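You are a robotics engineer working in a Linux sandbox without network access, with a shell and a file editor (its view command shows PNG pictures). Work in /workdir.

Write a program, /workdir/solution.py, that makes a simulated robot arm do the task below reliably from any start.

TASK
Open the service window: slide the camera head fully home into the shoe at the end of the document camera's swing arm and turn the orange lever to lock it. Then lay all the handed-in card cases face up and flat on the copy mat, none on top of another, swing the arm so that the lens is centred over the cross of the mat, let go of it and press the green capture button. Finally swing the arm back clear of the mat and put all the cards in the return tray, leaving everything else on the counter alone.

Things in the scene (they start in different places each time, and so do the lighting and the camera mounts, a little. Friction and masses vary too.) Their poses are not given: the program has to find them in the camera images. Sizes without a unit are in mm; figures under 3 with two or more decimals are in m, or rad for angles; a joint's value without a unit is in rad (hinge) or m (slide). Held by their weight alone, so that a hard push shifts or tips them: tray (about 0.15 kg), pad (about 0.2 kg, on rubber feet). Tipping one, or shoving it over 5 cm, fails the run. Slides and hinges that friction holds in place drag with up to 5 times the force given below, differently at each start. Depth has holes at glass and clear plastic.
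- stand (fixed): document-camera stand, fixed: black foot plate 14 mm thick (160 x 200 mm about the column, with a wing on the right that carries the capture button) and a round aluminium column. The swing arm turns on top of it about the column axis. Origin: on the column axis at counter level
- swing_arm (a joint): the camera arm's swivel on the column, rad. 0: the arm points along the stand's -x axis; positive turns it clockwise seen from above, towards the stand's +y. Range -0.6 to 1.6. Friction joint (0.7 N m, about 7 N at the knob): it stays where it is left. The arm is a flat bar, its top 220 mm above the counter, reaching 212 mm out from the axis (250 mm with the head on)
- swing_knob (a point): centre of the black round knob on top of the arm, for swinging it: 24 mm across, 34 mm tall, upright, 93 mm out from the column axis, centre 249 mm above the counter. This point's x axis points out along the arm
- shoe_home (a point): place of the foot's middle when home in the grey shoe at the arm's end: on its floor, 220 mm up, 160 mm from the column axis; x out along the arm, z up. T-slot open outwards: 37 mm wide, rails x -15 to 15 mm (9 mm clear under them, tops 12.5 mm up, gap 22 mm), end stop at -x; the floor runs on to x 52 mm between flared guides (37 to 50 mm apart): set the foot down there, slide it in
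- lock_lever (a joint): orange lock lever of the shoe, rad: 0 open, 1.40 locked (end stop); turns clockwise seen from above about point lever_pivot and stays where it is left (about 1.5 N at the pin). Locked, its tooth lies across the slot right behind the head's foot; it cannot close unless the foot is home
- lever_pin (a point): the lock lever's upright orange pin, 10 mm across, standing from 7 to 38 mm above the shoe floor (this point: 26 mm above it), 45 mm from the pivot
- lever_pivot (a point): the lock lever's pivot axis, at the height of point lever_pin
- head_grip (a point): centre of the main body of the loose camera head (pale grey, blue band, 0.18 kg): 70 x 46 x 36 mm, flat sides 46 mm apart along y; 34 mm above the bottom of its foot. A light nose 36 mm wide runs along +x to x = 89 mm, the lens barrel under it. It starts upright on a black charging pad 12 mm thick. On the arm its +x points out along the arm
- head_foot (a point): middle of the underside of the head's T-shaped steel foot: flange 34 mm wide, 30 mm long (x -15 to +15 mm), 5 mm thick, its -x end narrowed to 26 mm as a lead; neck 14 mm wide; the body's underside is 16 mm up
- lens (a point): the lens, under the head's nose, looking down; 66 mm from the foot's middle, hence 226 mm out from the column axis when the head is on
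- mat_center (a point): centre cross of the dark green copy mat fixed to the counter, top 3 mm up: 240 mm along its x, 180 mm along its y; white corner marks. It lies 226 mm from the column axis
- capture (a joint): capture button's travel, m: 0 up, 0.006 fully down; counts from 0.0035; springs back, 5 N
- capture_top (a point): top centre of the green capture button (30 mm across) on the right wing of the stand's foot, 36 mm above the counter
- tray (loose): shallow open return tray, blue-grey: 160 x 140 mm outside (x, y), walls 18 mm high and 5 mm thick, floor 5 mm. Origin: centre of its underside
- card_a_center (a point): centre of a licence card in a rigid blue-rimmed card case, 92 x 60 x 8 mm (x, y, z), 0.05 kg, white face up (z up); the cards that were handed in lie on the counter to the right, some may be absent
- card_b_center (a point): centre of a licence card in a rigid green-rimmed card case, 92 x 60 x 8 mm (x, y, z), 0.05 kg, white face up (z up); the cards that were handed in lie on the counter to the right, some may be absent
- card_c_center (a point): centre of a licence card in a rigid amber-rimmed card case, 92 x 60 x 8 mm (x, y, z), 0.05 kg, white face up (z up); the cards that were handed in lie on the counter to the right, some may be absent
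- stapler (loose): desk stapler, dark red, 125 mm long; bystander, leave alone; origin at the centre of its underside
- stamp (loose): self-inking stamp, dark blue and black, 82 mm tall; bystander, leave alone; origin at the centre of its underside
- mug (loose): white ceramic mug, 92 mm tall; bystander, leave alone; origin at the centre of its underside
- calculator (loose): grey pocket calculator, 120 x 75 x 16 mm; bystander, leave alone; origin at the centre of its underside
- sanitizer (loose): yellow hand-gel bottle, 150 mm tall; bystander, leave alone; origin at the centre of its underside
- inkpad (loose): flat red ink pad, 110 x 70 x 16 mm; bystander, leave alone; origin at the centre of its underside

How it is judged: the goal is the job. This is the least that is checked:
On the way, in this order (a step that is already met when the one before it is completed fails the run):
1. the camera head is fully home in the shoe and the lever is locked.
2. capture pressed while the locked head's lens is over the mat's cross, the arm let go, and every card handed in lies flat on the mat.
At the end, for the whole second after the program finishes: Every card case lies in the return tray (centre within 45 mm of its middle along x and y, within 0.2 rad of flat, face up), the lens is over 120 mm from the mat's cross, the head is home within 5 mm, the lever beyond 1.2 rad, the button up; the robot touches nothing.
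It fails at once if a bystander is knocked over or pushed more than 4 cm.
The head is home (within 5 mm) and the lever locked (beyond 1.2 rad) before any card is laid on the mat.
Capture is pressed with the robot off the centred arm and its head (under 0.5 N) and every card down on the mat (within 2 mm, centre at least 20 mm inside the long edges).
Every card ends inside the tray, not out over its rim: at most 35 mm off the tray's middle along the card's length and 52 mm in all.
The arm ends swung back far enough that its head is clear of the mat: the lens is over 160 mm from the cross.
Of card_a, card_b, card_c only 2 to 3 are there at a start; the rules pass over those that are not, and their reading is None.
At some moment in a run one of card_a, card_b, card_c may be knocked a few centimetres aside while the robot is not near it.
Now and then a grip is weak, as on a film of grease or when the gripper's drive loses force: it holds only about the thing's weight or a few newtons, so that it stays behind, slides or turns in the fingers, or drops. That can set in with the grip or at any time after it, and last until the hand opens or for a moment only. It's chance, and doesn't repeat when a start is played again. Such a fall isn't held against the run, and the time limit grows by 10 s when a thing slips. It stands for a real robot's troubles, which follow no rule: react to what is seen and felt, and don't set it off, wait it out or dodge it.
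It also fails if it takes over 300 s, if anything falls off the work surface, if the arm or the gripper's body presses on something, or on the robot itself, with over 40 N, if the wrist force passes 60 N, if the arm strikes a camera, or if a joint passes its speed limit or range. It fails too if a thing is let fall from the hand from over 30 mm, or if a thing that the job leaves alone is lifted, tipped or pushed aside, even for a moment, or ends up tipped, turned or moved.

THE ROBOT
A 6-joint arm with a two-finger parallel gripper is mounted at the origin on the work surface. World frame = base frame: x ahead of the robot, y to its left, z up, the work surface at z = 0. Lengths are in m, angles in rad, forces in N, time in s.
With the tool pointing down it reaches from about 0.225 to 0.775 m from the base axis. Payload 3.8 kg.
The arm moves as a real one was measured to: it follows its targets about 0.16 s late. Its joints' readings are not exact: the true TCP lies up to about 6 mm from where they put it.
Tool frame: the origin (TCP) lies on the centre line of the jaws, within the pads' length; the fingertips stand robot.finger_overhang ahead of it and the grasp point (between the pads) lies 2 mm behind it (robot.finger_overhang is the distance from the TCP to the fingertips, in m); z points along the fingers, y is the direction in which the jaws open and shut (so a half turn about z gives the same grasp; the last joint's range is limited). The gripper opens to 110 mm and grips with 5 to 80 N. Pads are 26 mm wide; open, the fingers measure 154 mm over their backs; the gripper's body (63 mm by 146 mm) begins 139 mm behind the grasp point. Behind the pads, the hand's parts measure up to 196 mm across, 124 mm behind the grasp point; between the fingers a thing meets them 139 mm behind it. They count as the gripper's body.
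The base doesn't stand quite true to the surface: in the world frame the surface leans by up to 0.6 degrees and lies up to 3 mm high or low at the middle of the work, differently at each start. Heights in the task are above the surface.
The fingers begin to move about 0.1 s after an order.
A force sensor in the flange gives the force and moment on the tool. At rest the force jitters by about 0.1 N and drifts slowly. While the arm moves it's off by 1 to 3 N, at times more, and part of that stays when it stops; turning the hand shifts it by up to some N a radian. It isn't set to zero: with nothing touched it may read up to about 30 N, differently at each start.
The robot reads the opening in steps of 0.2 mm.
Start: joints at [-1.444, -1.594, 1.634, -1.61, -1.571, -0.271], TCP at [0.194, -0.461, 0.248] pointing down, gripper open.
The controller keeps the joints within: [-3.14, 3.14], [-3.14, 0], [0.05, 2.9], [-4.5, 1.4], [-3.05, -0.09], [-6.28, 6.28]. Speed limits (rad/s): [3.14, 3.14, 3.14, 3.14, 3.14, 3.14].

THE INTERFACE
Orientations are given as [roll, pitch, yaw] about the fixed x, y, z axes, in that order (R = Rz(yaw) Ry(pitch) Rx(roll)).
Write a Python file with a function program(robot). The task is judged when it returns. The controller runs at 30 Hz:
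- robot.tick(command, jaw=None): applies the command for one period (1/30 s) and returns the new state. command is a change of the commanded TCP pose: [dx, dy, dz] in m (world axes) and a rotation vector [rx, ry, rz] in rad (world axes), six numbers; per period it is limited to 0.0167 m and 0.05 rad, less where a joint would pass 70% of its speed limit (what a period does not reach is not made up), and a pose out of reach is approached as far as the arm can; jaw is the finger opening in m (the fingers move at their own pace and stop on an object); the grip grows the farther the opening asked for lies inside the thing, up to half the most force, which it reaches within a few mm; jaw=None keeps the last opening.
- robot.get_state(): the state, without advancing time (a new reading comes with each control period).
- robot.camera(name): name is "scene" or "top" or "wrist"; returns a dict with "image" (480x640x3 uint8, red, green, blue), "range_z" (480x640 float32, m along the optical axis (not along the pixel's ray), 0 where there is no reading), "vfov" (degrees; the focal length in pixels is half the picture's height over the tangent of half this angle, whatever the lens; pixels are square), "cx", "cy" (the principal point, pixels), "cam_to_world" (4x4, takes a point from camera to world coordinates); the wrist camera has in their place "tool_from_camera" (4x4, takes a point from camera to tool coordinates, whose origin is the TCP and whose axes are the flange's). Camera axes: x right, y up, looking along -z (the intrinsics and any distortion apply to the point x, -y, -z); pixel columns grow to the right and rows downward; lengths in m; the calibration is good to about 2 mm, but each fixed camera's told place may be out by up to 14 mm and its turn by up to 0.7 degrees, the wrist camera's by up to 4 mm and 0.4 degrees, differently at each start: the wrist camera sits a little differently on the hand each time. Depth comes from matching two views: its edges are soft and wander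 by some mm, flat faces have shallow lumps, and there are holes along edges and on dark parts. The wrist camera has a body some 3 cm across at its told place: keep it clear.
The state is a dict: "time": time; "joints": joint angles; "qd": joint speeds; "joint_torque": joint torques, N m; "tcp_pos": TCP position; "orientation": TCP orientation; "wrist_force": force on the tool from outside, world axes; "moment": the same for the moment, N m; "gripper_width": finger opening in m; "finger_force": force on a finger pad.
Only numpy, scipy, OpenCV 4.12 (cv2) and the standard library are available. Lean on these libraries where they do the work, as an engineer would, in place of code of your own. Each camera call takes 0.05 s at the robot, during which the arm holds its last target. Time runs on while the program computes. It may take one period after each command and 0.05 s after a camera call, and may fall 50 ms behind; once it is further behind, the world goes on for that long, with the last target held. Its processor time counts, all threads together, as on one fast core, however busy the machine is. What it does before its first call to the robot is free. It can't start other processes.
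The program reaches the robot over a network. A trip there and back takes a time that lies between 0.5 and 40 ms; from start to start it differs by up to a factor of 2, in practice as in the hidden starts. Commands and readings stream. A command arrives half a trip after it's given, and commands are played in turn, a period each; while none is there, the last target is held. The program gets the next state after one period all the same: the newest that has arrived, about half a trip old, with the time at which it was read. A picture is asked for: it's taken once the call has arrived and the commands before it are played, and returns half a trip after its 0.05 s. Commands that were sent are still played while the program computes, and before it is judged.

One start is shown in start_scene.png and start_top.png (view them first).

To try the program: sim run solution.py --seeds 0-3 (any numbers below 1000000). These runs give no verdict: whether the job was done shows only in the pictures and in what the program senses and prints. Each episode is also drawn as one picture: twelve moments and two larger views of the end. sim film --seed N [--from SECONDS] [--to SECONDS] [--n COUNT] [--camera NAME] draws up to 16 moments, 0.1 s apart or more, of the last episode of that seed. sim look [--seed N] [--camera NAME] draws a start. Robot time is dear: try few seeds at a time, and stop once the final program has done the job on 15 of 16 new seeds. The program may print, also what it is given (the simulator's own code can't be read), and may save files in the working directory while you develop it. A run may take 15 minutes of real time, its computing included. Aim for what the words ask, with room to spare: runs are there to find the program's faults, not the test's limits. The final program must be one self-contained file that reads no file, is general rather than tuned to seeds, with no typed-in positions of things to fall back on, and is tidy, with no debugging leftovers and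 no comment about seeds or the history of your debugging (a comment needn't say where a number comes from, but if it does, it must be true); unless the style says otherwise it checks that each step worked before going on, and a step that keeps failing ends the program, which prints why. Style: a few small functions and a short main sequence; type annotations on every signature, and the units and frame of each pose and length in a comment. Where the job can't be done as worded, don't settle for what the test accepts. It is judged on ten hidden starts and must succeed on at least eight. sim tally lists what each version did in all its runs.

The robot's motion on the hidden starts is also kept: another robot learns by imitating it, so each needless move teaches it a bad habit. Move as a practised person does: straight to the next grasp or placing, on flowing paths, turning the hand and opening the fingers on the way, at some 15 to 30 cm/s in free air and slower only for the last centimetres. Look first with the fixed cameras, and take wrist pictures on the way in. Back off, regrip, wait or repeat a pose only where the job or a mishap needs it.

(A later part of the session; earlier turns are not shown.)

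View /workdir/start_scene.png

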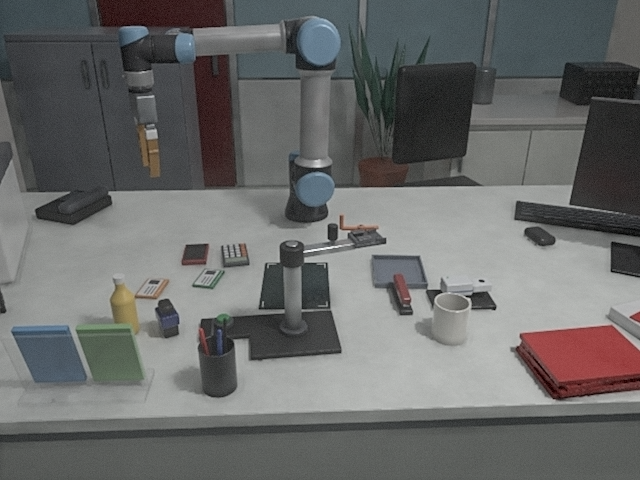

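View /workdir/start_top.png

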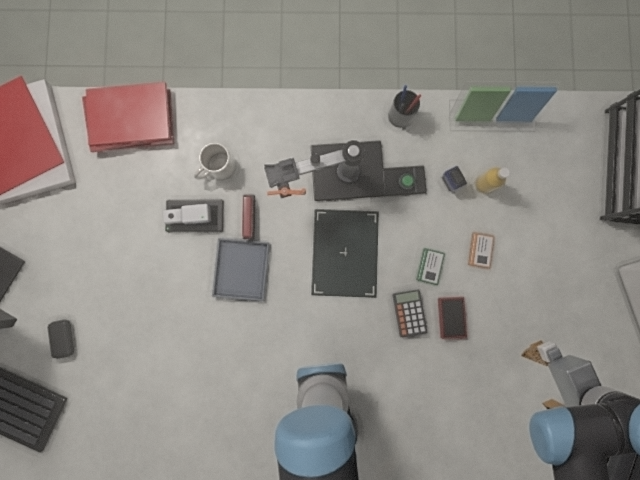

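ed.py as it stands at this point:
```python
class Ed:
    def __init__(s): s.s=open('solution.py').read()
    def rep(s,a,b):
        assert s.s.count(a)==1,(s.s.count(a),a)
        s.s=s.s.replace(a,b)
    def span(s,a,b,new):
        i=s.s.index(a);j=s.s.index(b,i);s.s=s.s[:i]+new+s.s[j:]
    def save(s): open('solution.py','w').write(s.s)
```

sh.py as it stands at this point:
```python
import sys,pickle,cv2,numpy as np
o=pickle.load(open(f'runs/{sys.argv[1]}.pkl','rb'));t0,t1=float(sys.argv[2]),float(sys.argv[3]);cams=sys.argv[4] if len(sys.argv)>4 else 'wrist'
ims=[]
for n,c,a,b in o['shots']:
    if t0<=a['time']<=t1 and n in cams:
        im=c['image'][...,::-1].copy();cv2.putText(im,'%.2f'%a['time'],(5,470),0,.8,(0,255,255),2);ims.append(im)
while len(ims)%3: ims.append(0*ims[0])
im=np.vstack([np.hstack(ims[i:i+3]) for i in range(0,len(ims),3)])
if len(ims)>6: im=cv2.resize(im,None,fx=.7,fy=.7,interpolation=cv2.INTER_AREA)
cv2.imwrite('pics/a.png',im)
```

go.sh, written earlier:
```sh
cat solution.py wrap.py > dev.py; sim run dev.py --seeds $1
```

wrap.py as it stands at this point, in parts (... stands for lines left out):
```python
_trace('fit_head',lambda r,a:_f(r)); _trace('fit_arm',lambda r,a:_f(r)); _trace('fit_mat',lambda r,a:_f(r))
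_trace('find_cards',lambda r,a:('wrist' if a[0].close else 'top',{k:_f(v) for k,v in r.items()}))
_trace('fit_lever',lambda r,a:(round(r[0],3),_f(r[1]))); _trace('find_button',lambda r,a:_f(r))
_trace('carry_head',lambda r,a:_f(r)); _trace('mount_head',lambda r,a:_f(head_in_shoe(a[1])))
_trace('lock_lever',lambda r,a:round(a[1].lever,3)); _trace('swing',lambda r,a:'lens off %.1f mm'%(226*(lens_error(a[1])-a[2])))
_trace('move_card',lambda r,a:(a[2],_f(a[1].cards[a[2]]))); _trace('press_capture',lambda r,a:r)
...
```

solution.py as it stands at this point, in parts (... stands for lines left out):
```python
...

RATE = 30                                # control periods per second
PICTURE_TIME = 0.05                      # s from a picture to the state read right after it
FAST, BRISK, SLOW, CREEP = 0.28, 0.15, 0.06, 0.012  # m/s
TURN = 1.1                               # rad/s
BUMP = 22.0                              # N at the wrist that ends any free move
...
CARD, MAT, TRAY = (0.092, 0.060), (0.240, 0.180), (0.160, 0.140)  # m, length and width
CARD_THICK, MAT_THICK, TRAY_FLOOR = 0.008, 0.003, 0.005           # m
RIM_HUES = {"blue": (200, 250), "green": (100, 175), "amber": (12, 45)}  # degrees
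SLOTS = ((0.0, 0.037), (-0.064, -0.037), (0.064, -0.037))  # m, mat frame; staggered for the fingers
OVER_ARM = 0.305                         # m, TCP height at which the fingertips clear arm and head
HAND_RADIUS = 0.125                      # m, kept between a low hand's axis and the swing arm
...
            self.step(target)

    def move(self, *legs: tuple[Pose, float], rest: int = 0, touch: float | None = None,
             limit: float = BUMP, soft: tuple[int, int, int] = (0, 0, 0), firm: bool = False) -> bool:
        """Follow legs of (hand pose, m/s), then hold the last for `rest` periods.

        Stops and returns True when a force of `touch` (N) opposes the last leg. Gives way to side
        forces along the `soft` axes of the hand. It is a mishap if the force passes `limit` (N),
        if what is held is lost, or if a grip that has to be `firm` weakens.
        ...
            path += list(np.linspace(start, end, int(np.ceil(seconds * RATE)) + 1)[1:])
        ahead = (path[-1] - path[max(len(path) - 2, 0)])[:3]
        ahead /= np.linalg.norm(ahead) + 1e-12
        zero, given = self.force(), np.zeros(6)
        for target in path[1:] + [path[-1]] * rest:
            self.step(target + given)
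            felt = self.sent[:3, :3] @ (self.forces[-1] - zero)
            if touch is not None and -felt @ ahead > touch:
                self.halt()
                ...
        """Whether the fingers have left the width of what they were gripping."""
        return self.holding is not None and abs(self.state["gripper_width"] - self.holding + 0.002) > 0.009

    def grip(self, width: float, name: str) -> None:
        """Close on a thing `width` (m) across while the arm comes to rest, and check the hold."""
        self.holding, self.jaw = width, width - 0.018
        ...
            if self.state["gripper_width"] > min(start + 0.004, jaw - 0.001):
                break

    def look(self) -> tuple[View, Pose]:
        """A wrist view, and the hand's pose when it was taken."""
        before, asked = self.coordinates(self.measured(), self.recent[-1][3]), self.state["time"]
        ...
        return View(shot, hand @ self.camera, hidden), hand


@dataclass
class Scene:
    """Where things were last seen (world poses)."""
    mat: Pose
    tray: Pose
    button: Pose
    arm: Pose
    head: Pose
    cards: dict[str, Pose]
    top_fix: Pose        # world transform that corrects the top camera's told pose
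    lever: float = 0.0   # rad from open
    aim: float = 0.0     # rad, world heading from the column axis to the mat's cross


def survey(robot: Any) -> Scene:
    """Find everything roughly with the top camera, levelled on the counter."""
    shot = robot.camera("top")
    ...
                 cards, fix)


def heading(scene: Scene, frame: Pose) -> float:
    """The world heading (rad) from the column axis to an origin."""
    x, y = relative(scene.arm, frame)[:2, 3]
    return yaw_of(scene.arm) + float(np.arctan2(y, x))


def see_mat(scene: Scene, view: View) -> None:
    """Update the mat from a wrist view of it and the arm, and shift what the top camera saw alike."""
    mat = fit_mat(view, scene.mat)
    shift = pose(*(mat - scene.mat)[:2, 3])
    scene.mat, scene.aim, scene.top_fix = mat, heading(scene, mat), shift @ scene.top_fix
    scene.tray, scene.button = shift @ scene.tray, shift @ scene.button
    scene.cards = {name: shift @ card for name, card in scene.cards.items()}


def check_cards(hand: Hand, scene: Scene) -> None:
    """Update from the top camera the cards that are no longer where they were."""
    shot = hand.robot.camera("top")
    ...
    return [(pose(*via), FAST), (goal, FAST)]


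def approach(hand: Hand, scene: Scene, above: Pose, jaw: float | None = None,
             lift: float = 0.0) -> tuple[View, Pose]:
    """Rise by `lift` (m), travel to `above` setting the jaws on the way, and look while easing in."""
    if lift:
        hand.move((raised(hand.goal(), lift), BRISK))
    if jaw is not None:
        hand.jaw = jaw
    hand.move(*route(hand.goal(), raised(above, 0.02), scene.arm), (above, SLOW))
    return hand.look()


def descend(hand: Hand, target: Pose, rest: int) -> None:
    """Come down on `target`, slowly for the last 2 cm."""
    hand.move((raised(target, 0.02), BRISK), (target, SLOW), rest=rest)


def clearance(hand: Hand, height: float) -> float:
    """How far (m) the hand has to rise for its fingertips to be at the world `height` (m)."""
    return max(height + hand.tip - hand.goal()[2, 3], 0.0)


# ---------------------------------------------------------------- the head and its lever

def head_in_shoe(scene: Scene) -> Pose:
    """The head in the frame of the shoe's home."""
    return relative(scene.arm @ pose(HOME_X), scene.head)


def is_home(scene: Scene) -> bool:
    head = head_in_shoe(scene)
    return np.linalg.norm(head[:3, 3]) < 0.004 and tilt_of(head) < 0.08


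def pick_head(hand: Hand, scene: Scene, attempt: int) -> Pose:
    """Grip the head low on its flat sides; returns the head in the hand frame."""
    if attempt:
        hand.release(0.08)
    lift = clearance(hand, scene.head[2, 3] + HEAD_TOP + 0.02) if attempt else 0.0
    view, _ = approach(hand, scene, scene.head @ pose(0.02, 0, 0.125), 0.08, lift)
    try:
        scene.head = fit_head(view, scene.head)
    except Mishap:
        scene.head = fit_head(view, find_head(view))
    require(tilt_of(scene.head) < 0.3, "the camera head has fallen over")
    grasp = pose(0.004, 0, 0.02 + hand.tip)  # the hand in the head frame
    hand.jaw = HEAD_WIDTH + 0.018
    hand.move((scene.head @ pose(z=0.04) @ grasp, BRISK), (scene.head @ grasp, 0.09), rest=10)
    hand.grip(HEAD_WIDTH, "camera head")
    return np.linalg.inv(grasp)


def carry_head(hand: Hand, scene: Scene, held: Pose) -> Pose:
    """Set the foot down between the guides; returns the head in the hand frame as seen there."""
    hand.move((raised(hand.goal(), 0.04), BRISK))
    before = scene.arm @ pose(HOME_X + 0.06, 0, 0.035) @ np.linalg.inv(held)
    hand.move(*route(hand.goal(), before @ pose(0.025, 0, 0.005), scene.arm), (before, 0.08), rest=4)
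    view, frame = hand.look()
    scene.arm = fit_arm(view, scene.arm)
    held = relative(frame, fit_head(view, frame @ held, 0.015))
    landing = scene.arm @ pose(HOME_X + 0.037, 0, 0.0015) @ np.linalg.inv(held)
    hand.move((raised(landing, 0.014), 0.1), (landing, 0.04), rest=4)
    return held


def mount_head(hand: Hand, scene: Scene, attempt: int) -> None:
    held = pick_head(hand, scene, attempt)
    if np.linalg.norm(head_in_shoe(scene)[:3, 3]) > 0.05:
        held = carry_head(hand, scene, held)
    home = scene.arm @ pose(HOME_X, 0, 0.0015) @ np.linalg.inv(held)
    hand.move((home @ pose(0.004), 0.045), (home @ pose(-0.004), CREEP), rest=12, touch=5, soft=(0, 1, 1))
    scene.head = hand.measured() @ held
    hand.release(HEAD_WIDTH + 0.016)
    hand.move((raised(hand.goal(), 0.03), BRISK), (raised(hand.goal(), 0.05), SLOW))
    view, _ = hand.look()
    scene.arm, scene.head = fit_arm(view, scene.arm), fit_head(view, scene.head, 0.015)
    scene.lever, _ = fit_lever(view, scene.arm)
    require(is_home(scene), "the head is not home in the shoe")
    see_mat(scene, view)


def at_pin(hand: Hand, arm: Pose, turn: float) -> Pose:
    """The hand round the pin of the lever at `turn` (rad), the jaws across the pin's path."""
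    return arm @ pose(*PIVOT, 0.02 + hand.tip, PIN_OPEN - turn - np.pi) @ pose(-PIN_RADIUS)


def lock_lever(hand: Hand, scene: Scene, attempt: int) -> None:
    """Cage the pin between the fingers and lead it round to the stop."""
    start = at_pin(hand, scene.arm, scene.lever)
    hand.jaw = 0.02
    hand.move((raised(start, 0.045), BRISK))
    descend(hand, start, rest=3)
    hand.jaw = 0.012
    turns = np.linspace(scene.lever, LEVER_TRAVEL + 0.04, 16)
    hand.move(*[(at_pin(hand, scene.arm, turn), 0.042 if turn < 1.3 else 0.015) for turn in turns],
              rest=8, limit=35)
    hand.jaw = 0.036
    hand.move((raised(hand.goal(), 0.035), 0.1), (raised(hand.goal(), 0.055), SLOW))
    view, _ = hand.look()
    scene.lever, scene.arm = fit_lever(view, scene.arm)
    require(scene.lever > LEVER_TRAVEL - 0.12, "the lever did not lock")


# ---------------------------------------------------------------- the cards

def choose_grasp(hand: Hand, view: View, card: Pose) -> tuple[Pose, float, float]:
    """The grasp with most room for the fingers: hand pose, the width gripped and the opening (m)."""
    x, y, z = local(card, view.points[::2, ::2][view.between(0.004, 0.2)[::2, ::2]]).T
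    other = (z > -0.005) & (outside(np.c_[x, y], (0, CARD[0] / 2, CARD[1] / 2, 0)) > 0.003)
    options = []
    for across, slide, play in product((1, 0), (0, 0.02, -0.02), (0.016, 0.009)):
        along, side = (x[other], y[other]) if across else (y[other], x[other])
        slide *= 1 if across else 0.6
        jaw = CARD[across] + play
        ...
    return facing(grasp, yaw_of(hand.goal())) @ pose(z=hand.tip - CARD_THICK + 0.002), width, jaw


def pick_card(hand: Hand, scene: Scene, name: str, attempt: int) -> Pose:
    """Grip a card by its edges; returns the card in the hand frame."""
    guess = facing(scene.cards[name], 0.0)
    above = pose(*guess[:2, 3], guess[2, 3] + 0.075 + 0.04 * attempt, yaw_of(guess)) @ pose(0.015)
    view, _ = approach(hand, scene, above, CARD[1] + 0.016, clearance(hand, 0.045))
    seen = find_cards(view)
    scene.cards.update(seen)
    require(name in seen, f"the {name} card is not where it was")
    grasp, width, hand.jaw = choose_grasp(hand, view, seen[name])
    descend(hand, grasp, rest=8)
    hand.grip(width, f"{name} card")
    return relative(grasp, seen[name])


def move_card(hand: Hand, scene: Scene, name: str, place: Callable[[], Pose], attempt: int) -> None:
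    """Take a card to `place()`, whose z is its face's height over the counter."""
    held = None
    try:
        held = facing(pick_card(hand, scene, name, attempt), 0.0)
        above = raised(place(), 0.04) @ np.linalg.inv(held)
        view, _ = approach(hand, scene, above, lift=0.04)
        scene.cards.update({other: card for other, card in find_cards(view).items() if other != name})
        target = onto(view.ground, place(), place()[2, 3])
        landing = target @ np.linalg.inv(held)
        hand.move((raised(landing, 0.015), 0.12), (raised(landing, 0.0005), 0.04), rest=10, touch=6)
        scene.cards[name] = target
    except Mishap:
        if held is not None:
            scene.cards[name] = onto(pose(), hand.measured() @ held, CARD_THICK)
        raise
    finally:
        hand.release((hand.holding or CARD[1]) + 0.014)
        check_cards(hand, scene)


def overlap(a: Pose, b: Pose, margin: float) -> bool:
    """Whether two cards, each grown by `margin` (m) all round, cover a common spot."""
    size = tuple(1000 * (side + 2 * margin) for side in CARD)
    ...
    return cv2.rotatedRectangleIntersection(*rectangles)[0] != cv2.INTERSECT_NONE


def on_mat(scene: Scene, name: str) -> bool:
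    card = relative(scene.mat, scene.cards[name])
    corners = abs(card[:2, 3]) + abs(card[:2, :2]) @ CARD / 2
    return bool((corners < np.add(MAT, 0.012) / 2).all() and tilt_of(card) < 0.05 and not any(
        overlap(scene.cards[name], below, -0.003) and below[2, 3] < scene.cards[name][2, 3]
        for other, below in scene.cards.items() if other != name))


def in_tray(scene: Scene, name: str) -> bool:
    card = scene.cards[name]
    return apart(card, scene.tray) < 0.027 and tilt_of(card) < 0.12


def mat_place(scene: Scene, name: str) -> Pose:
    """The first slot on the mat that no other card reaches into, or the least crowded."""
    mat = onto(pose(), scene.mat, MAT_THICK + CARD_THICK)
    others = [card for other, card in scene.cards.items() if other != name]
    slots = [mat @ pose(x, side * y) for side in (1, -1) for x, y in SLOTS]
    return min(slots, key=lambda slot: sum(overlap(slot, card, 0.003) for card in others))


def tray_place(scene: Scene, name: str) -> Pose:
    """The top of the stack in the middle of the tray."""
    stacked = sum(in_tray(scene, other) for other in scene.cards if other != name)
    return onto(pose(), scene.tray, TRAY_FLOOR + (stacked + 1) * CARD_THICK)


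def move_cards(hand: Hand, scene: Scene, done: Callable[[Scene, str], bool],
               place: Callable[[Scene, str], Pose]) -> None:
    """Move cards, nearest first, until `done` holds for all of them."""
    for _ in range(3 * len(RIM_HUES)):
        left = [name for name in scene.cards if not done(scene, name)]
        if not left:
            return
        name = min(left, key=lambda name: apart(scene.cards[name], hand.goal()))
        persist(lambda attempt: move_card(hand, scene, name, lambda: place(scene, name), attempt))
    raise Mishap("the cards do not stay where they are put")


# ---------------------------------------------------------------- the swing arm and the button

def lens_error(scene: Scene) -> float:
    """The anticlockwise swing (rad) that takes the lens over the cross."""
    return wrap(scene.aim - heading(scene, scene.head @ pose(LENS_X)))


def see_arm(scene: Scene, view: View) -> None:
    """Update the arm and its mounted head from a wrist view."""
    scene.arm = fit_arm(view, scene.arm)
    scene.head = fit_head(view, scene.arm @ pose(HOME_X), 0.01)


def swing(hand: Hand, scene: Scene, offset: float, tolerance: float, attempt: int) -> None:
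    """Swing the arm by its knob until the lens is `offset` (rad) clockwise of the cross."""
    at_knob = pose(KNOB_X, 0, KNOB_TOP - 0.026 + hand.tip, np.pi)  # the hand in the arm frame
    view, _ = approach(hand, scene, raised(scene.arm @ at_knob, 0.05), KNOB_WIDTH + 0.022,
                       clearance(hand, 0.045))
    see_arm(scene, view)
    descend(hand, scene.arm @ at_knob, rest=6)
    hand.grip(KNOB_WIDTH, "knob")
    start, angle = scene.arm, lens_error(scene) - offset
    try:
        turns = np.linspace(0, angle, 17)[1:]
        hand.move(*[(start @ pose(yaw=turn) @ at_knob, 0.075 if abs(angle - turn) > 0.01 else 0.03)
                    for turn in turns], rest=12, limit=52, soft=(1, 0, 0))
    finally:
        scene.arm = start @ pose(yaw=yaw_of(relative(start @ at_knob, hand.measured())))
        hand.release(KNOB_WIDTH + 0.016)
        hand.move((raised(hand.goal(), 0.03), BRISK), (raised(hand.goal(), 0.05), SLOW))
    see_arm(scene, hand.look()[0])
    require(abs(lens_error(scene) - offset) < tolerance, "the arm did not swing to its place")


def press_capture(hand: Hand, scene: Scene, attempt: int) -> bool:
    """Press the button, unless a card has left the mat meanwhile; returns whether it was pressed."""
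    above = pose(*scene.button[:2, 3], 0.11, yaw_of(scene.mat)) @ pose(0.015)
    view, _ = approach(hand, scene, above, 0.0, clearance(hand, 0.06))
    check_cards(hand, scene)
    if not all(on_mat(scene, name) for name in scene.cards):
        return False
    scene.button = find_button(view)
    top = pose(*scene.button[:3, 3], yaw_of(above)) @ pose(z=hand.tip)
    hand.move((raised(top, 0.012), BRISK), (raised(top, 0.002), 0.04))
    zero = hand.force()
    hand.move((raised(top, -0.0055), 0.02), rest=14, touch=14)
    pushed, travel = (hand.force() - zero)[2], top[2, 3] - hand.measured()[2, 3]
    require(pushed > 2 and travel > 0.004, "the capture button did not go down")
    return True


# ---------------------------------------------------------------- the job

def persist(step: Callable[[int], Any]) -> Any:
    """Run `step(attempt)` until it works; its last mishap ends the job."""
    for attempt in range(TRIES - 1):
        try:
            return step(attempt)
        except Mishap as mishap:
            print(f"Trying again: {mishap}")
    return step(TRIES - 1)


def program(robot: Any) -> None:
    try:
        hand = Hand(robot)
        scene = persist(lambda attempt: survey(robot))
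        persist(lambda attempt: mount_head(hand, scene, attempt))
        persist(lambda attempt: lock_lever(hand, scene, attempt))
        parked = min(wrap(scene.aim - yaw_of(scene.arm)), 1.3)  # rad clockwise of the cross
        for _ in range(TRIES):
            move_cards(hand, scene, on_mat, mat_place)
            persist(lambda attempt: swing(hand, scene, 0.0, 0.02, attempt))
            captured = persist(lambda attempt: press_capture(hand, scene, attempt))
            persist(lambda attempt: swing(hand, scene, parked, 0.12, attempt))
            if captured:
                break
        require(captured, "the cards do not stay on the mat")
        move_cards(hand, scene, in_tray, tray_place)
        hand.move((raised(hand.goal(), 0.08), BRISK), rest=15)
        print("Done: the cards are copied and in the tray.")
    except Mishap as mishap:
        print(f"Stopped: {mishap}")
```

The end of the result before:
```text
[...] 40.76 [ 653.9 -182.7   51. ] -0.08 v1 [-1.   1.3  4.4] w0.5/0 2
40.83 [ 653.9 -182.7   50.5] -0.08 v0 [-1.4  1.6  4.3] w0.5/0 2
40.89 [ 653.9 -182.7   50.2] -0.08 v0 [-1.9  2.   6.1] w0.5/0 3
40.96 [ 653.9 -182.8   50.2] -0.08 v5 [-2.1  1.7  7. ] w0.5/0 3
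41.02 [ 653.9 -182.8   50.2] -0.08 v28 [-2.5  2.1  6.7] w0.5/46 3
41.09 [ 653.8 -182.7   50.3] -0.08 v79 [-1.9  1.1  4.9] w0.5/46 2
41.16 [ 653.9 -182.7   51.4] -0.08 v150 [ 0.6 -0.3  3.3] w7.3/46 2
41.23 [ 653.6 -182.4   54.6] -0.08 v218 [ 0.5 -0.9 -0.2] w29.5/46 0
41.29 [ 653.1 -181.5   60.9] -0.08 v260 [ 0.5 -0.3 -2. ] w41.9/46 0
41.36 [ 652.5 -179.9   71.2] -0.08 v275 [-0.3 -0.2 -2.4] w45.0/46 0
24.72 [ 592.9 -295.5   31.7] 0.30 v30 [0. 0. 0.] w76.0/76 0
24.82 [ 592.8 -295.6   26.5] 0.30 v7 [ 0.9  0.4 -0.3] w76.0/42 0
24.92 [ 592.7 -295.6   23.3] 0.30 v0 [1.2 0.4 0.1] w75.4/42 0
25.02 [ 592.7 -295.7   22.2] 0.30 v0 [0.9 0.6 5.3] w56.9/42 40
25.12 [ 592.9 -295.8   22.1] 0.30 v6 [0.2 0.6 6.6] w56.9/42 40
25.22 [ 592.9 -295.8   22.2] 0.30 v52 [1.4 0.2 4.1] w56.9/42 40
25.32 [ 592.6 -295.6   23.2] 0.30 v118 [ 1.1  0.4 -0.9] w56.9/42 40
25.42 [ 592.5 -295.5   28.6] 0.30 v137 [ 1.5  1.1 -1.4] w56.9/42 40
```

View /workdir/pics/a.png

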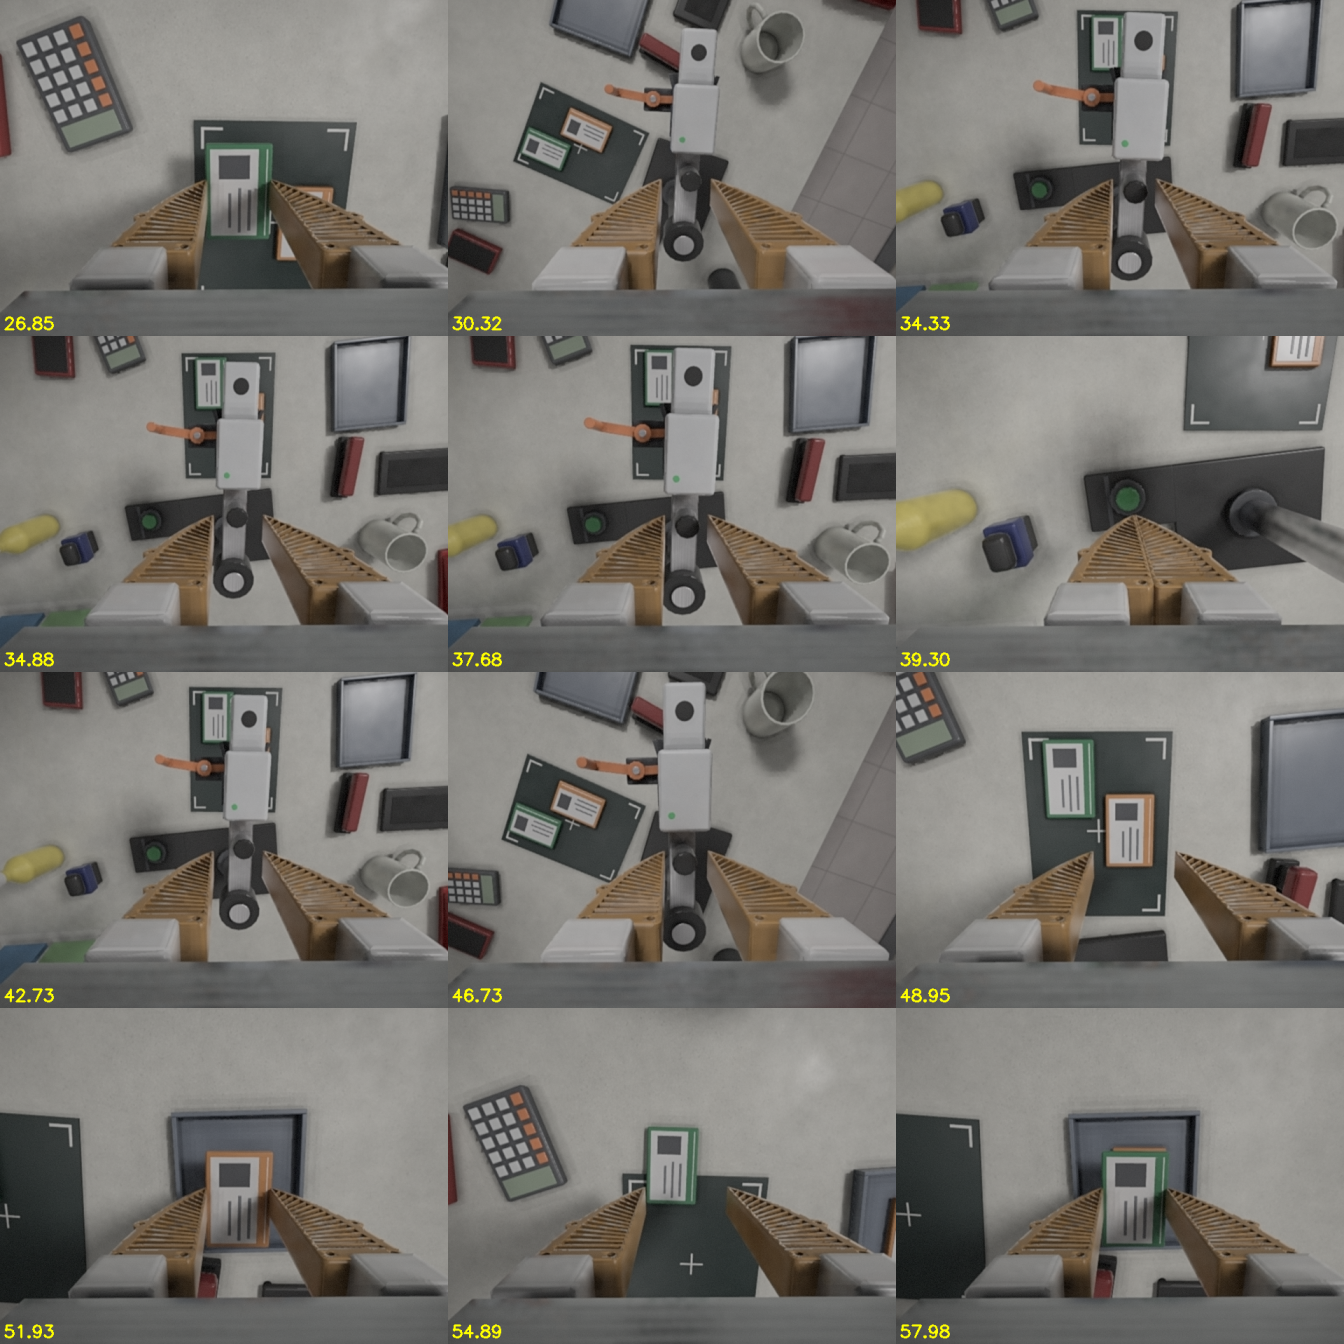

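```bash
cd /workdir; python3 - <<'E'
from ed import *
e=Ed()
e.rep("SLOTS = ((0.0, 0.037), (-0.064, -0.037), (0.064, -0.037))  # m, mat frame; staggered for the fingers",
"SLOTS = ((-0.058, 0.041), (-0.058, -0.041), (0.052, -0.025))  # m, mat frame; away from the parked arm\nPARKED = 1.25                            # rad from the cross to the arm when it is swung back")
e.rep("FAST, BRISK","LAG = 0.335                              # s from a target to the hand, smoothing included\nFAST, BRISK")
e.rep('''soft: tuple[int, int, int] = (0, 0, 0), firm: bool = False) -> bool:
        """Follow legs of (hand pose, m/s), then hold the last for `rest` periods.

''','''soft: tuple[int, int, int] = (0, 0, 0), firm: bool = False,
             jaw: float | None = None) -> bool:
        """Follow legs of (hand pose, m/s), then hold the last for `rest` periods.

        The opening changes to `jaw` (m) once the hand is away from where it started.
''')
e.rep('''        zero, given = self.force(), np.zeros(6)
        for target in path[1:] + [path[-1]] * rest:
            self.step(target + given)
''','''        zero, given, origin = self.force(), np.zeros(6), self.state["tcp_pos"]
        for target in path[1:] + [path[-1]] * rest:
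            if jaw is not None and np.linalg.norm(self.state["tcp_pos"] - origin) > 0.02:
                self.jaw = jaw
            self.step(target + given)
''')
e.span('    def grip(self','    def look(self','''    def close(self, width: float) -> None:
        """Start closing on a thing `width` (m) across."""
        self.holding, self.jaw = width, width - 0.018
        self.step(self.recent[-1])

    def confirm_grip(self, name: str) -> None:
        for _ in range(RATE * 2 // 3):
            self.step(self.recent[-1])
            if self.state["finger_force"] > FIRM and not self.lost():
                return
        raise Mishap(f"no firm grip on the {name}")

    def release(self, jaw: float) -> None:
        """Open to `jaw` (m) and wait until the fingers begin to part."""
        self.holding, self.jaw = None, jaw
        for _ in range(RATE // 2):
            self.step(self.recent[-1])
            if self.state["gripper_width"] > jaw - 0.016 and self.state["finger_force"] < 30:
                break

''')
e.span('@dataclass','def survey','''@dataclass
class Scene:
    """Where things were last seen (world poses)."""
    mat: Pose
    tray: Pose
    button: Pose
    arm: Pose
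    head: Pose
    cards: dict[str, Pose]
    top_fix: Pose              # world transform that corrects the top camera's told pose
    lever: float = 0.0         # rad from open
    centred: Pose | None = None  # the arm frame as it will be when it points at the cross


''')
e.span('def heading','def see_mat','''def bearing(frame: Pose, other: Pose) -> float:
    """The direction (rad, anticlockwise from x) in which `other`'s origin lies in `frame`."""
    x, y = relative(frame, other)[:2, 3]
    return float(np.arctan2(y, x))


''')
e.rep('''    scene.mat, scene.aim, scene.top_fix = mat, heading(scene, mat), shift @ scene.top_fix
''','''    scene.mat, scene.top_fix = mat, shift @ scene.top_fix
    scene.centred = scene.arm @ pose(yaw=bearing(scene.arm, mat))
''')
e.span('def approach','def at_pin','''def approach(hand: Hand, scene: Scene, above: Pose, jaw: float | None = None,
             clear: float = 0.045) -> View:
    """Travel to `above`, setting the `jaw` (m) on the way, and look while easing in.

    The fingertips first rise straight up to the world height `clear` (m).
    """
    start = raised(hand.goal(), max(clear + hand.tip - hand.goal()[2, 3], 0.0))
    hand.move((start, BRISK), *route(start, raised(above, 0.02), scene.arm), (above, SLOW), jaw=jaw)
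    return hand.look()[0]


def descend(hand: Hand, target: Pose, rest: int) -> None:
    """Come down on `target`, slowly for the last 15 mm."""
    hand.move((raised(target, 0.015), BRISK), (target, SLOW), rest=rest)


def withdraw(hand: Hand, jaw: float, height: float = 0.05) -> View:
    """Let go by opening to `jaw` (m), rise by `height` (m) and look at what was left."""
    hand.release(jaw)
    hand.move((raised(hand.goal(), height - 0.02), BRISK), (raised(hand.goal(), height), SLOW))
    return hand.look()[0]


# ---------------------------------------------------------------- the head and its lever

def shoe(scene: Scene, x: float = 0.0, z: float = 0.0) -> Pose:
    """The head's pose `x` (m) out from home and `z` (m) above the shoe's floor."""
    return scene.arm @ pose(HOME_X + x, 0, z)


def see_head(view: View, guess: Pose) -> Pose:
    """The head near `guess`, or else wherever it stands on the counter."""
    try:
        return fit_head(view, guess)
    except Mishap:
        return fit_head(view, find_head(view))


def pick_head(hand: Hand, scene: Scene) -> Pose:
    """Grip the head low on its flat sides; returns the head in the hand frame."""
    view = approach(hand, scene, scene.head @ pose(0.025, 0, 0.11), 0.076)
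    scene.head = see_head(view, scene.head)
    grasp = pose(0.004, 0, 0.02 + hand.tip)  # the hand in the head frame
    hand.jaw = HEAD_WIDTH + 0.018
    hand.move((scene.head @ pose(z=0.035) @ grasp, BRISK), (scene.head @ grasp, 0.09), rest=10)
    hand.close(HEAD_WIDTH)
    hand.confirm_grip("camera head")
    return np.linalg.inv(grasp)


def carry_head(hand: Hand, scene: Scene, held: Pose) -> None:
    """Lift the head to the shoe's level; if the grip weakens on the way up, set it down again."""
    start, lifted = hand.goal(), raised(hand.goal(), 0.04)
    *rise, across = route(lifted, shoe(scene, 0.085, 0.04) @ np.linalg.inv(held), scene.arm)
    try:
        hand.move((lifted, BRISK), *rise, firm=True)
    except Mishap:
        if not hand.lost():
            hand.move((raised(start, 0.025), FAST), (start, SLOW), rest=10, touch=6)
        raise
    hand.move(across)


def land_head(hand: Hand, scene: Scene, held: Pose) -> Pose:
    """Look at head and shoe together and lower the foot between the guides; returns `held` as seen."""
    hand.move((shoe(scene, 0.06, 0.035) @ np.linalg.inv(held), 0.08), rest=4)
    view, frame = hand.look()
    scene.arm = fit_arm(view, scene.arm)
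    scene.head = fit_head(view, frame @ held, 0.02)
    held = relative(frame, scene.head)
    landing = shoe(scene, 0.037, 0.0012) @ np.linalg.inv(held)
    if hand.move((raised(landing, 0.012), 0.1), (landing, 0.04), rest=5, touch=8):
        return pose(z=(landing - hand.goal())[2, 3] - 0.0012) @ held
    return held


def slide_head(hand: Hand, scene: Scene, held: Pose) -> bool:
    """Slide the foot in to the end stop; if it jams short of it, back out and return False."""
    def at(x: float) -> Pose:
        return shoe(scene, x, 0.0012) @ np.linalg.inv(held)

    hand.move((at(0.004), 0.045), (at(-0.005), CREEP), rest=12, touch=6, soft=(0, 1, 1))
    scene.head = hand.goal() @ held
    if relative(shoe(scene), scene.head)[0, 3] < 0.004:
        return True
    hand.move((at(0.04), 0.04), soft=(0, 1, 1))
    return False


def mount_head(hand: Hand, scene: Scene, attempt: int) -> None:
    if attempt:
        view = withdraw(hand, 0.076, float(np.clip(0.33 - hand.goal()[2, 3], 0.025, 0.07)))
        with suppress(Mishap):
            scene.head = see_head(view, scene.head)
    held = pick_head(hand, scene)
    if apart(scene.head, shoe(scene)) > 0.055 or scene.head[2, 3] < ARM_TOP / 2:
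        carry_head(hand, scene, held)
        held = land_head(hand, scene, held)
    for _ in range(TRIES):
        if slide_head(hand, scene, held):
            break
        held = land_head(hand, scene, held)
    view = withdraw(hand, HEAD_WIDTH + 0.016)
    scene.arm, scene.head = fit_arm(view, scene.arm), fit_head(view, scene.head, 0.02)
    offset = relative(shoe(scene), scene.head)
    require(offset[0, 3] < 0.002 and np.linalg.norm(offset[:3, 3]) < 0.005,
            "the head is not home in the shoe")
    see_mat(scene, view)


''')
e.span('def lock_lever','# ---------------------------------------------------------------- the cards','''def lock_lever(hand: Hand, scene: Scene, attempt: int) -> None:
    """Cage the pin between the fingers and lead it round to the stop."""
    start = at_pin(hand, scene.arm, scene.lever)
    hand.move((raised(start, 0.045), BRISK), jaw=0.02)
    hand.jaw = 0.02
    descend(hand, start, rest=3)
    hand.jaw = 0.012
    turns = np.linspace(scene.lever, LEVER_TRAVEL + 0.05, 16)
    with suppress(Mishap):  # a lever that balks shows in the picture below
        hand.move(*[(at_pin(hand, scene.arm, turn), 0.05 if turn < 1.4 else 0.025) for turn in turns],
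                  rest=10, limit=30)
    scene.lever, scene.arm = fit_lever(withdraw(hand, 0.036), scene.arm)
    require(scene.lever > LEVER_TRAVEL - 0.12, "the lever did not lock")


''')
e.span('def pick_card','def overlap','''def pick_card(hand: Hand, scene: Scene, name: str, attempt: int) -> Pose:
    """Grip a card by its edges; returns the card in the hand frame."""
    guess = facing(scene.cards[name], 0.0)
    above = pose(*guess[:2, 3], guess[2, 3] + 0.075 + 0.04 * attempt, yaw_of(guess)) @ pose(0.015)
    view = approach(hand, scene, above, CARD[1] + 0.016)
    seen = find_cards(view)
    scene.cards.update(seen)
    require(name in seen, f"the {name} card does not lie face up where it was expected")
    grasp, width, hand.jaw = choose_grasp(hand, view, seen[name])
    descend(hand, grasp, rest=9)
    hand.close(width)
    check_cards(hand, scene)
    hand.confirm_grip(f"{name} card")
    return facing(relative(grasp, seen[name]), 0.0)


def move_card(hand: Hand, scene: Scene, name: str, place: Callable[[Scene, str], Pose],
              attempt: int) -> None:
    """Take a card to `place(scene, name)`, whose z is the height of its face over the counter."""
    held = None
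    try:
        held = pick_card(hand, scene, name, attempt)
        spot = place(scene, name)
        view = approach(hand, scene, raised(spot, 0.04) @ np.linalg.inv(held), clear=0.055)
        landing = onto(view.ground, spot, spot[2, 3] + 0.0005) @ np.linalg.inv(held)
        hand.move((raised(landing, 0.012), 0.12), (landing, 0.04), rest=11, touch=6)
    finally:
        if held is not None:
            card = hand.measured() @ held
            scene.cards[name] = onto(pose(), card, CARD_THICK) if hand.lost() else card
        hand.release((hand.holding or CARD[1]) + 0.014)
        check_cards(hand, scene)


''')
e.span('def on_mat','# ---------------------------------------------------------------- the job','''def on_mat(scene: Scene, name: str) -> bool:
    """Whether a card lies within the mat's edges and not on another."""
    card = scene.cards[name]
    inside = relative(scene.mat, card)
    corners = abs(inside[:2, 3]) + abs(inside[:2, :2]) @ CARD / 2
    return bool((corners < np.add(MAT, 0.006) / 2).all()) and not any(
        overlap(card, below, -0.003) and below[2, 3] < card[2, 3] for below in scene.cards.values())


def in_tray(scene: Scene, name: str) -> bool:
    card = scene.cards[name]
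    return apart(card, scene.tray) < 0.027 and tilt_of(card) < 0.12


def free_slots(scene: Scene, cards: list[str]) -> list[Pose]:
    """The places on the mat that none of `cards` reaches into."""
    slots = [onto(pose(), scene.mat, MAT_THICK + CARD_THICK) @ pose(x, y) for x, y in SLOTS]
    return [slot for slot in slots if not any(overlap(slot, scene.cards[name], 0.003) for name in cards)]


def to_lay(scene: Scene) -> list[str]:
    """The cards still to be laid on the mat, or first those astray on it that leave them no room."""
    laid = [name for name in scene.cards if on_mat(scene, name)]
    left = [name for name in scene.cards if name not in laid]
    astray = [name for name in scene.cards if len(free_slots(scene, [name])) < len(SLOTS) - 1]
    crowded = left and len(free_slots(scene, list(scene.cards))) < len(left)
    return astray if crowded and astray else left


def to_return(scene: Scene) -> list[str]:
    return [name for name in scene.cards if not in_tray(scene, name)]


def mat_place(scene: Scene, name: str) -> Pose:
    slots = free_slots(scene, [other for other in scene.cards if other != name])
    require(len(slots) > 0, "there is no room on the mat")
    return slots[0]


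def tray_place(scene: Scene, name: str) -> Pose:
    """The top of the stack in the middle of the tray."""
    stacked = sum(in_tray(scene, other) for other in scene.cards if other != name)
    return onto(pose(), scene.tray, TRAY_FLOOR + (stacked + 1) * CARD_THICK)


def move_cards(hand: Hand, scene: Scene, waiting: Callable[[Scene], list[str]],
               place: Callable[[Scene, str], Pose]) -> None:
    """Move the `waiting` cards, nearest first, until none is left."""
    def move_next(attempt: int) -> None:
        if names := waiting(scene):
            name = min(names, key=lambda name: apart(scene.cards[name], hand.goal()))
            move_card(hand, scene, name, place, attempt)

    for _ in range(3 * len(RIM_HUES)):
        persist(move_next)
    require(not waiting(scene), "the cards do not stay where they are put")


def return_cards(hand: Hand, scene: Scene, attempt: int) -> None:
    move_cards(hand, scene, to_return, tray_place)
    scene.cards.update(find_cards(withdraw(hand, hand.jaw, 0.09)))
    require(not to_return(scene), "a card is not in the tray")


# ---------------------------------------------------------------- the swing arm and the button

def lens_error(scene: Scene) -> float:
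    """The anticlockwise swing (rad) that takes the lens over the cross."""
    return -bearing(scene.centred, scene.head @ pose(LENS_X))


def see_arm(scene: Scene, view: View) -> None:
    """Update the arm, its mounted head and the cards below from a wrist view."""
    scene.arm = fit_arm(view, scene.arm)
    scene.head = fit_head(view, shoe(scene), 0.012)
    update_cards(scene, view)


def drag_knob(hand: Hand, scene: Scene, at_knob: Pose, offset: float) -> None:
    """Lead the gripped knob round until the lens is `offset` (rad) clockwise of the cross.

    Arm and fingers yield to the joint's friction, so the way to the cross is finished by sight.
    """
    def lead(angle: float, rate: float, rest: int = 0) -> None:
        """Turn on by `angle` (rad) at `rate` (rad/s)."""
        about = scene.arm @ pose(yaw=yaw_of(relative(scene.arm @ at_knob, hand.goal())))
        grip = relative(about, hand.goal())
        turns = np.linspace(0, angle, int(abs(angle) / rate * RATE / 3) + 2)[1:]
        hand.move(*[(about @ pose(yaw=turn) @ grip, rate * KNOB_X) for turn in turns],
                  rest=rest, limit=50, soft=(1, 0, 0), firm=True)

    angle, slow = lens_error(scene) - offset, 0.22
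    if offset != 0 or angle < 0.3:
        lead(angle + 0.015 * np.sign(angle), 1.0 if offset else slow, rest=12)
        return
    head = relative(hand.goal(), scene.head)
    lead(angle - 0.22, 1.0)
    lead(0.13, slow)
    view, frame = hand.look()
    scene.head = fit_head(view, frame @ head, 0.015)
    lead(lens_error(scene) - slow * LAG, slow, rest=13)


def swing(hand: Hand, scene: Scene, offset: float, tolerance: float, attempt: int) -> None:
    """Swing the arm by its knob until the lens is `offset` (rad) clockwise of the cross."""
    at_knob = pose(KNOB_X, 0, KNOB_TOP - 0.026 + hand.tip, np.pi)  # the hand in the arm frame
    see_arm(scene, approach(hand, scene, raised(scene.arm @ at_knob, 0.05), KNOB_WIDTH + 0.022))
    descend(hand, scene.arm @ at_knob, rest=8)
    try:
        hand.close(KNOB_WIDTH)
        hand.confirm_grip("knob")
        drag_knob(hand, scene, at_knob, offset)
    except Mishap as mishap:  # the picture below tells how far the arm has come
        print(f"Letting go of the knob: {mishap}")
    scene.arm = scene.arm @ pose(yaw=yaw_of(relative(scene.arm @ at_knob, hand.goal())))
    see_arm(scene, withdraw(hand, KNOB_WIDTH + 0.022))
    require(abs(lens_error(scene) - offset) < tolerance, "the arm did not swing to its place")


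def press_capture(hand: Hand, scene: Scene, attempt: int) -> bool:
    """Press the button; returns False if a card has left its place on the mat meanwhile."""
    if to_lay(scene):
        return False
    above = pose(*scene.button[:2, 3], 0.11, yaw_of(scene.mat)) @ pose(0.015)
    scene.button = find_button(approach(hand, scene, above, 0.0))
    top = pose(*scene.button[:3, 3], yaw_of(above)) @ pose(z=hand.tip)
    hand.move((raised(top, 0.012), BRISK), (raised(top, 0.002), 0.04))
    zero = hand.force()
    hand.move((raised(top, -0.0055), 0.025), rest=14, touch=14)
    pushed, travel = (hand.force() - zero)[2], top[2, 3] - hand.measured()[2, 3]
    check_cards(hand, scene)
    require(pushed > 2 and travel > 0.004, "the capture button did not go down")
    return not to_lay(scene)


''')
e.span('def check_cards','def route','''def update_cards(scene: Scene, view: View) -> None:
    """Update from a distant view the cards that are no longer where they were."""
    for name, card in find_cards(view).items():
        if name not in scene.cards or apart(card, scene.cards[name]) > 0.012:
            scene.cards[name] = card


def check_cards(hand: Hand, scene: Scene) -> None:
    shot = hand.robot.camera("top")
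    update_cards(scene, View(shot, scene.top_fix @ shot["cam_to_world"]))


''')
e.span('        parked = min(','        print("Done','''        for _ in range(TRIES):
            move_cards(hand, scene, to_lay, mat_place)
            persist(lambda attempt: swing(hand, scene, 0.0, 0.025, attempt))
            captured = persist(lambda attempt: press_capture(hand, scene, attempt))
            persist(lambda attempt: swing(hand, scene, PARKED, 0.12, attempt))
            if captured:
                break
        require(captured, "the cards do not stay on the mat")
        persist(lambda attempt: return_cards(hand, scene, attempt))
        hand.move(rest=15)
''')
e.save()
E
sed -i "s/_trace('carry_head',lambda r,a:_f(r))/_trace('land_head',lambda r,a:_f(r)); _trace('carry_head',lambda r,a:'');_trace('slide_head',lambda r,a:(r,_f(relative(shoe(a[1]),a[1].head))))/; s/_f(head_in_shoe(a\[1\]))/_f(relative(shoe(a[1]),a[1].head))/" wrap.py
python3 sh.py 0.4226 20 60 top; cp pics/a.png pics/b.png; sh go.sh 1-4
```

View /workdir/pics/b.png

```text
seed 1: stopped at 69.51 s: the program stopped with an error, or used up its computing time (69.51 s, 0.46 s of it while the program computed)
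  peaks (forces smoothed over 0.04 s; joint_speed as a share of its limit): {'wrist_N': 16.78, 'joint_speed': 0.42}
  printed:
    Traceback (most recent call last):
      File "/workdir/dev.py", line 1022, in program
        _p.dump(dict(log=_REC.log,shots=_REC.shots,end=end),open(f'runs/{key}.pkl','wb'))
        ~~~~~~~^^^^^^^^^^^^^^^^^^^^^^^^^^^^^^^^^^^^^^^^^^^^^^^^^^^^^^^^^^^^^^^^^^^^^^^^^^
    OSError: [Errno 27] File too large
    Done: the cards are copied and in the tray.
    KEY 0.4059 [' 15.20 lock_lever 1.36', ' 41.45 swing lens off 0.3 mm', ' 50.06 swing lens off -2.1 mm'] [' 11.38 mount_head [-1.9, 0.2, 0.0, 0.024, 0.003]']
seed 2: stopped at 79.94 s: the program stopped with an error, or used up its computing time (79.94 s, 0.66 s of it while the program computed)
  peaks (forces smoothed over 0.04 s; joint_speed as a share of its limit): {'wrist_N': 22.4, 'joint_speed': 0.42}
  printed:
    Traceback (most recent call last):
      File "/workdir/dev.py", line 1022, in program
        _p.dump(dict(log=_REC.log,shots=_REC.shots,end=end),open(f'runs/{key}.pkl','wb'))
        ~~~~~~~^^^^^^^^^^^^^^^^^^^^^^^^^^^^^^^^^^^^^^^^^^^^^^^^^^^^^^^^^^^^^^^^^^^^^^^^^^
    OSError: [Errno 27] File too large
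    Stopped: the cards do not stay on the mat
    KEY 0.4111 [' 14.73 lock_lever 1.4', ' 39.67 swing lens off 0.5 mm', ' 43.81 swing lens off 1.3 mm', ' 49.15 swing lens off 1.2 mm', ' 53.43 swing lens off -0.2 mm', ' 58.80 swing lens off 0.3 mm', ' 63.01 swing lens off 0.4 mm', ' 75.49 swing lens off 1.0 mm', ' 79.78 swing lens off 1.5 mm'] [' 10.95 mount_head [-1.7, 1.6, 0.1, 0.0, 0.008]']
seed 3: stopped at 6.35 s: the force at the wrist passed 60 N (6.35 s, 0.05 s of it while the program computed)
  peaks (forces smoothed over 0.04 s; joint_speed as a share of its limit): {'wrist_N': 61.33, 'joint_speed': 0.31}
  printed:
    Trying again: the grip went weak
seed 4: stopped at 77.22 s: the program stopped with an error, or used up its computing time (77.22 s, 0.37 s of it while the program computed)
  peaks (forces smoothed over 0.04 s; joint_speed as a share of its limit): {'wrist_N': 17.1, 'joint_speed': 0.39}
  printed:
    Traceback (most recent call last):
      File "/workdir/dev.py", line 1022, in program
        _p.dump(dict(log=_REC.log,shots=_REC.shots,end=end),open(f'runs/{key}.pkl','wb'))
        ~~~~~~~^^^^^^^^^^^^^^^^^^^^^^^^^^^^^^^^^^^^^^^^^^^^^^^^^^^^^^^^^^^^^^^^^^^^^^^^^^
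    OSError: [Errno 27] File too large
    Trying again: a card is not in the tray
    Trying again: the blue card does not lie face up where it was expected
    Trying again: the blue card does not lie face up where it was expected
    Trying again: the blue card does not lie face up where it was expected
    Trying again: the blue card does not lie face up where it was expected
    Trying again: the blue card does not lie face up where it was expected
    Trying again: the blue card does not lie face up where it was expected
    Trying again: the blue card does not lie face up where it was expected
    Trying again: the blue card does not lie face up where it was expected
    Trying again: the blue card does not lie face up where it was expected
    Trying again: the blue card does not lie face up where it was expected
    Trying again: the blue card does not lie face up where it was expected
    Stopped: the blue card does not lie face up where it was expected
    KEY 0.4054 [' 14.77 lock_lever 1.4', ' 40.96 swing lens off 1.1 mm', ' 49.47 swing lens off -1.1 mm'] [' 10.98 mount_head [-2.3, 1.2, -0.2, 0.002, 0.004]', ' 68.38 move_card MISHAP the blue card does not lie face up where it was expected', ' 69.14 move_card MISHAP the blue card does not lie face up where it was expected', ' 69.90 move_card MISHAP the blue card does not lie face up where it was expected', ' 70.65 move_card MISHAP the blue card does not lie face up where it was expected', ' 71.62 move_card MISHAP the blue card does not lie face up where it was expected', ' 72.38 move_card MISHAP the blue card does not lie face up where it was expected', ' 73.13 move_card MISHAP the blue card does not lie face up where it was expected', ' 73.88 move_card MISHAP the blue card does not lie face up where it was expected', ' 74.80 move_card MISHAP the blue card does not lie face up where it was expected', ' 75.56 move_card MISHAP the blue card does not lie face up where it was expected', ' 76.32 move_card MISHAP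 the blue card does not lie face up where it was expected', ' 77.07 move_card MISHAP the blue card does not lie face up where it was expected']
seed 1 drawn, picture: /workdir/pics/film_29_1.png
seed 2 drawn, picture: /workdir/pics/film_29_2.png
seed 3 drawn, picture: /workdir/pics/film_29_3.png
seed 4 drawn, picture: /workdir/pics/film_29_4.png
4 run
```

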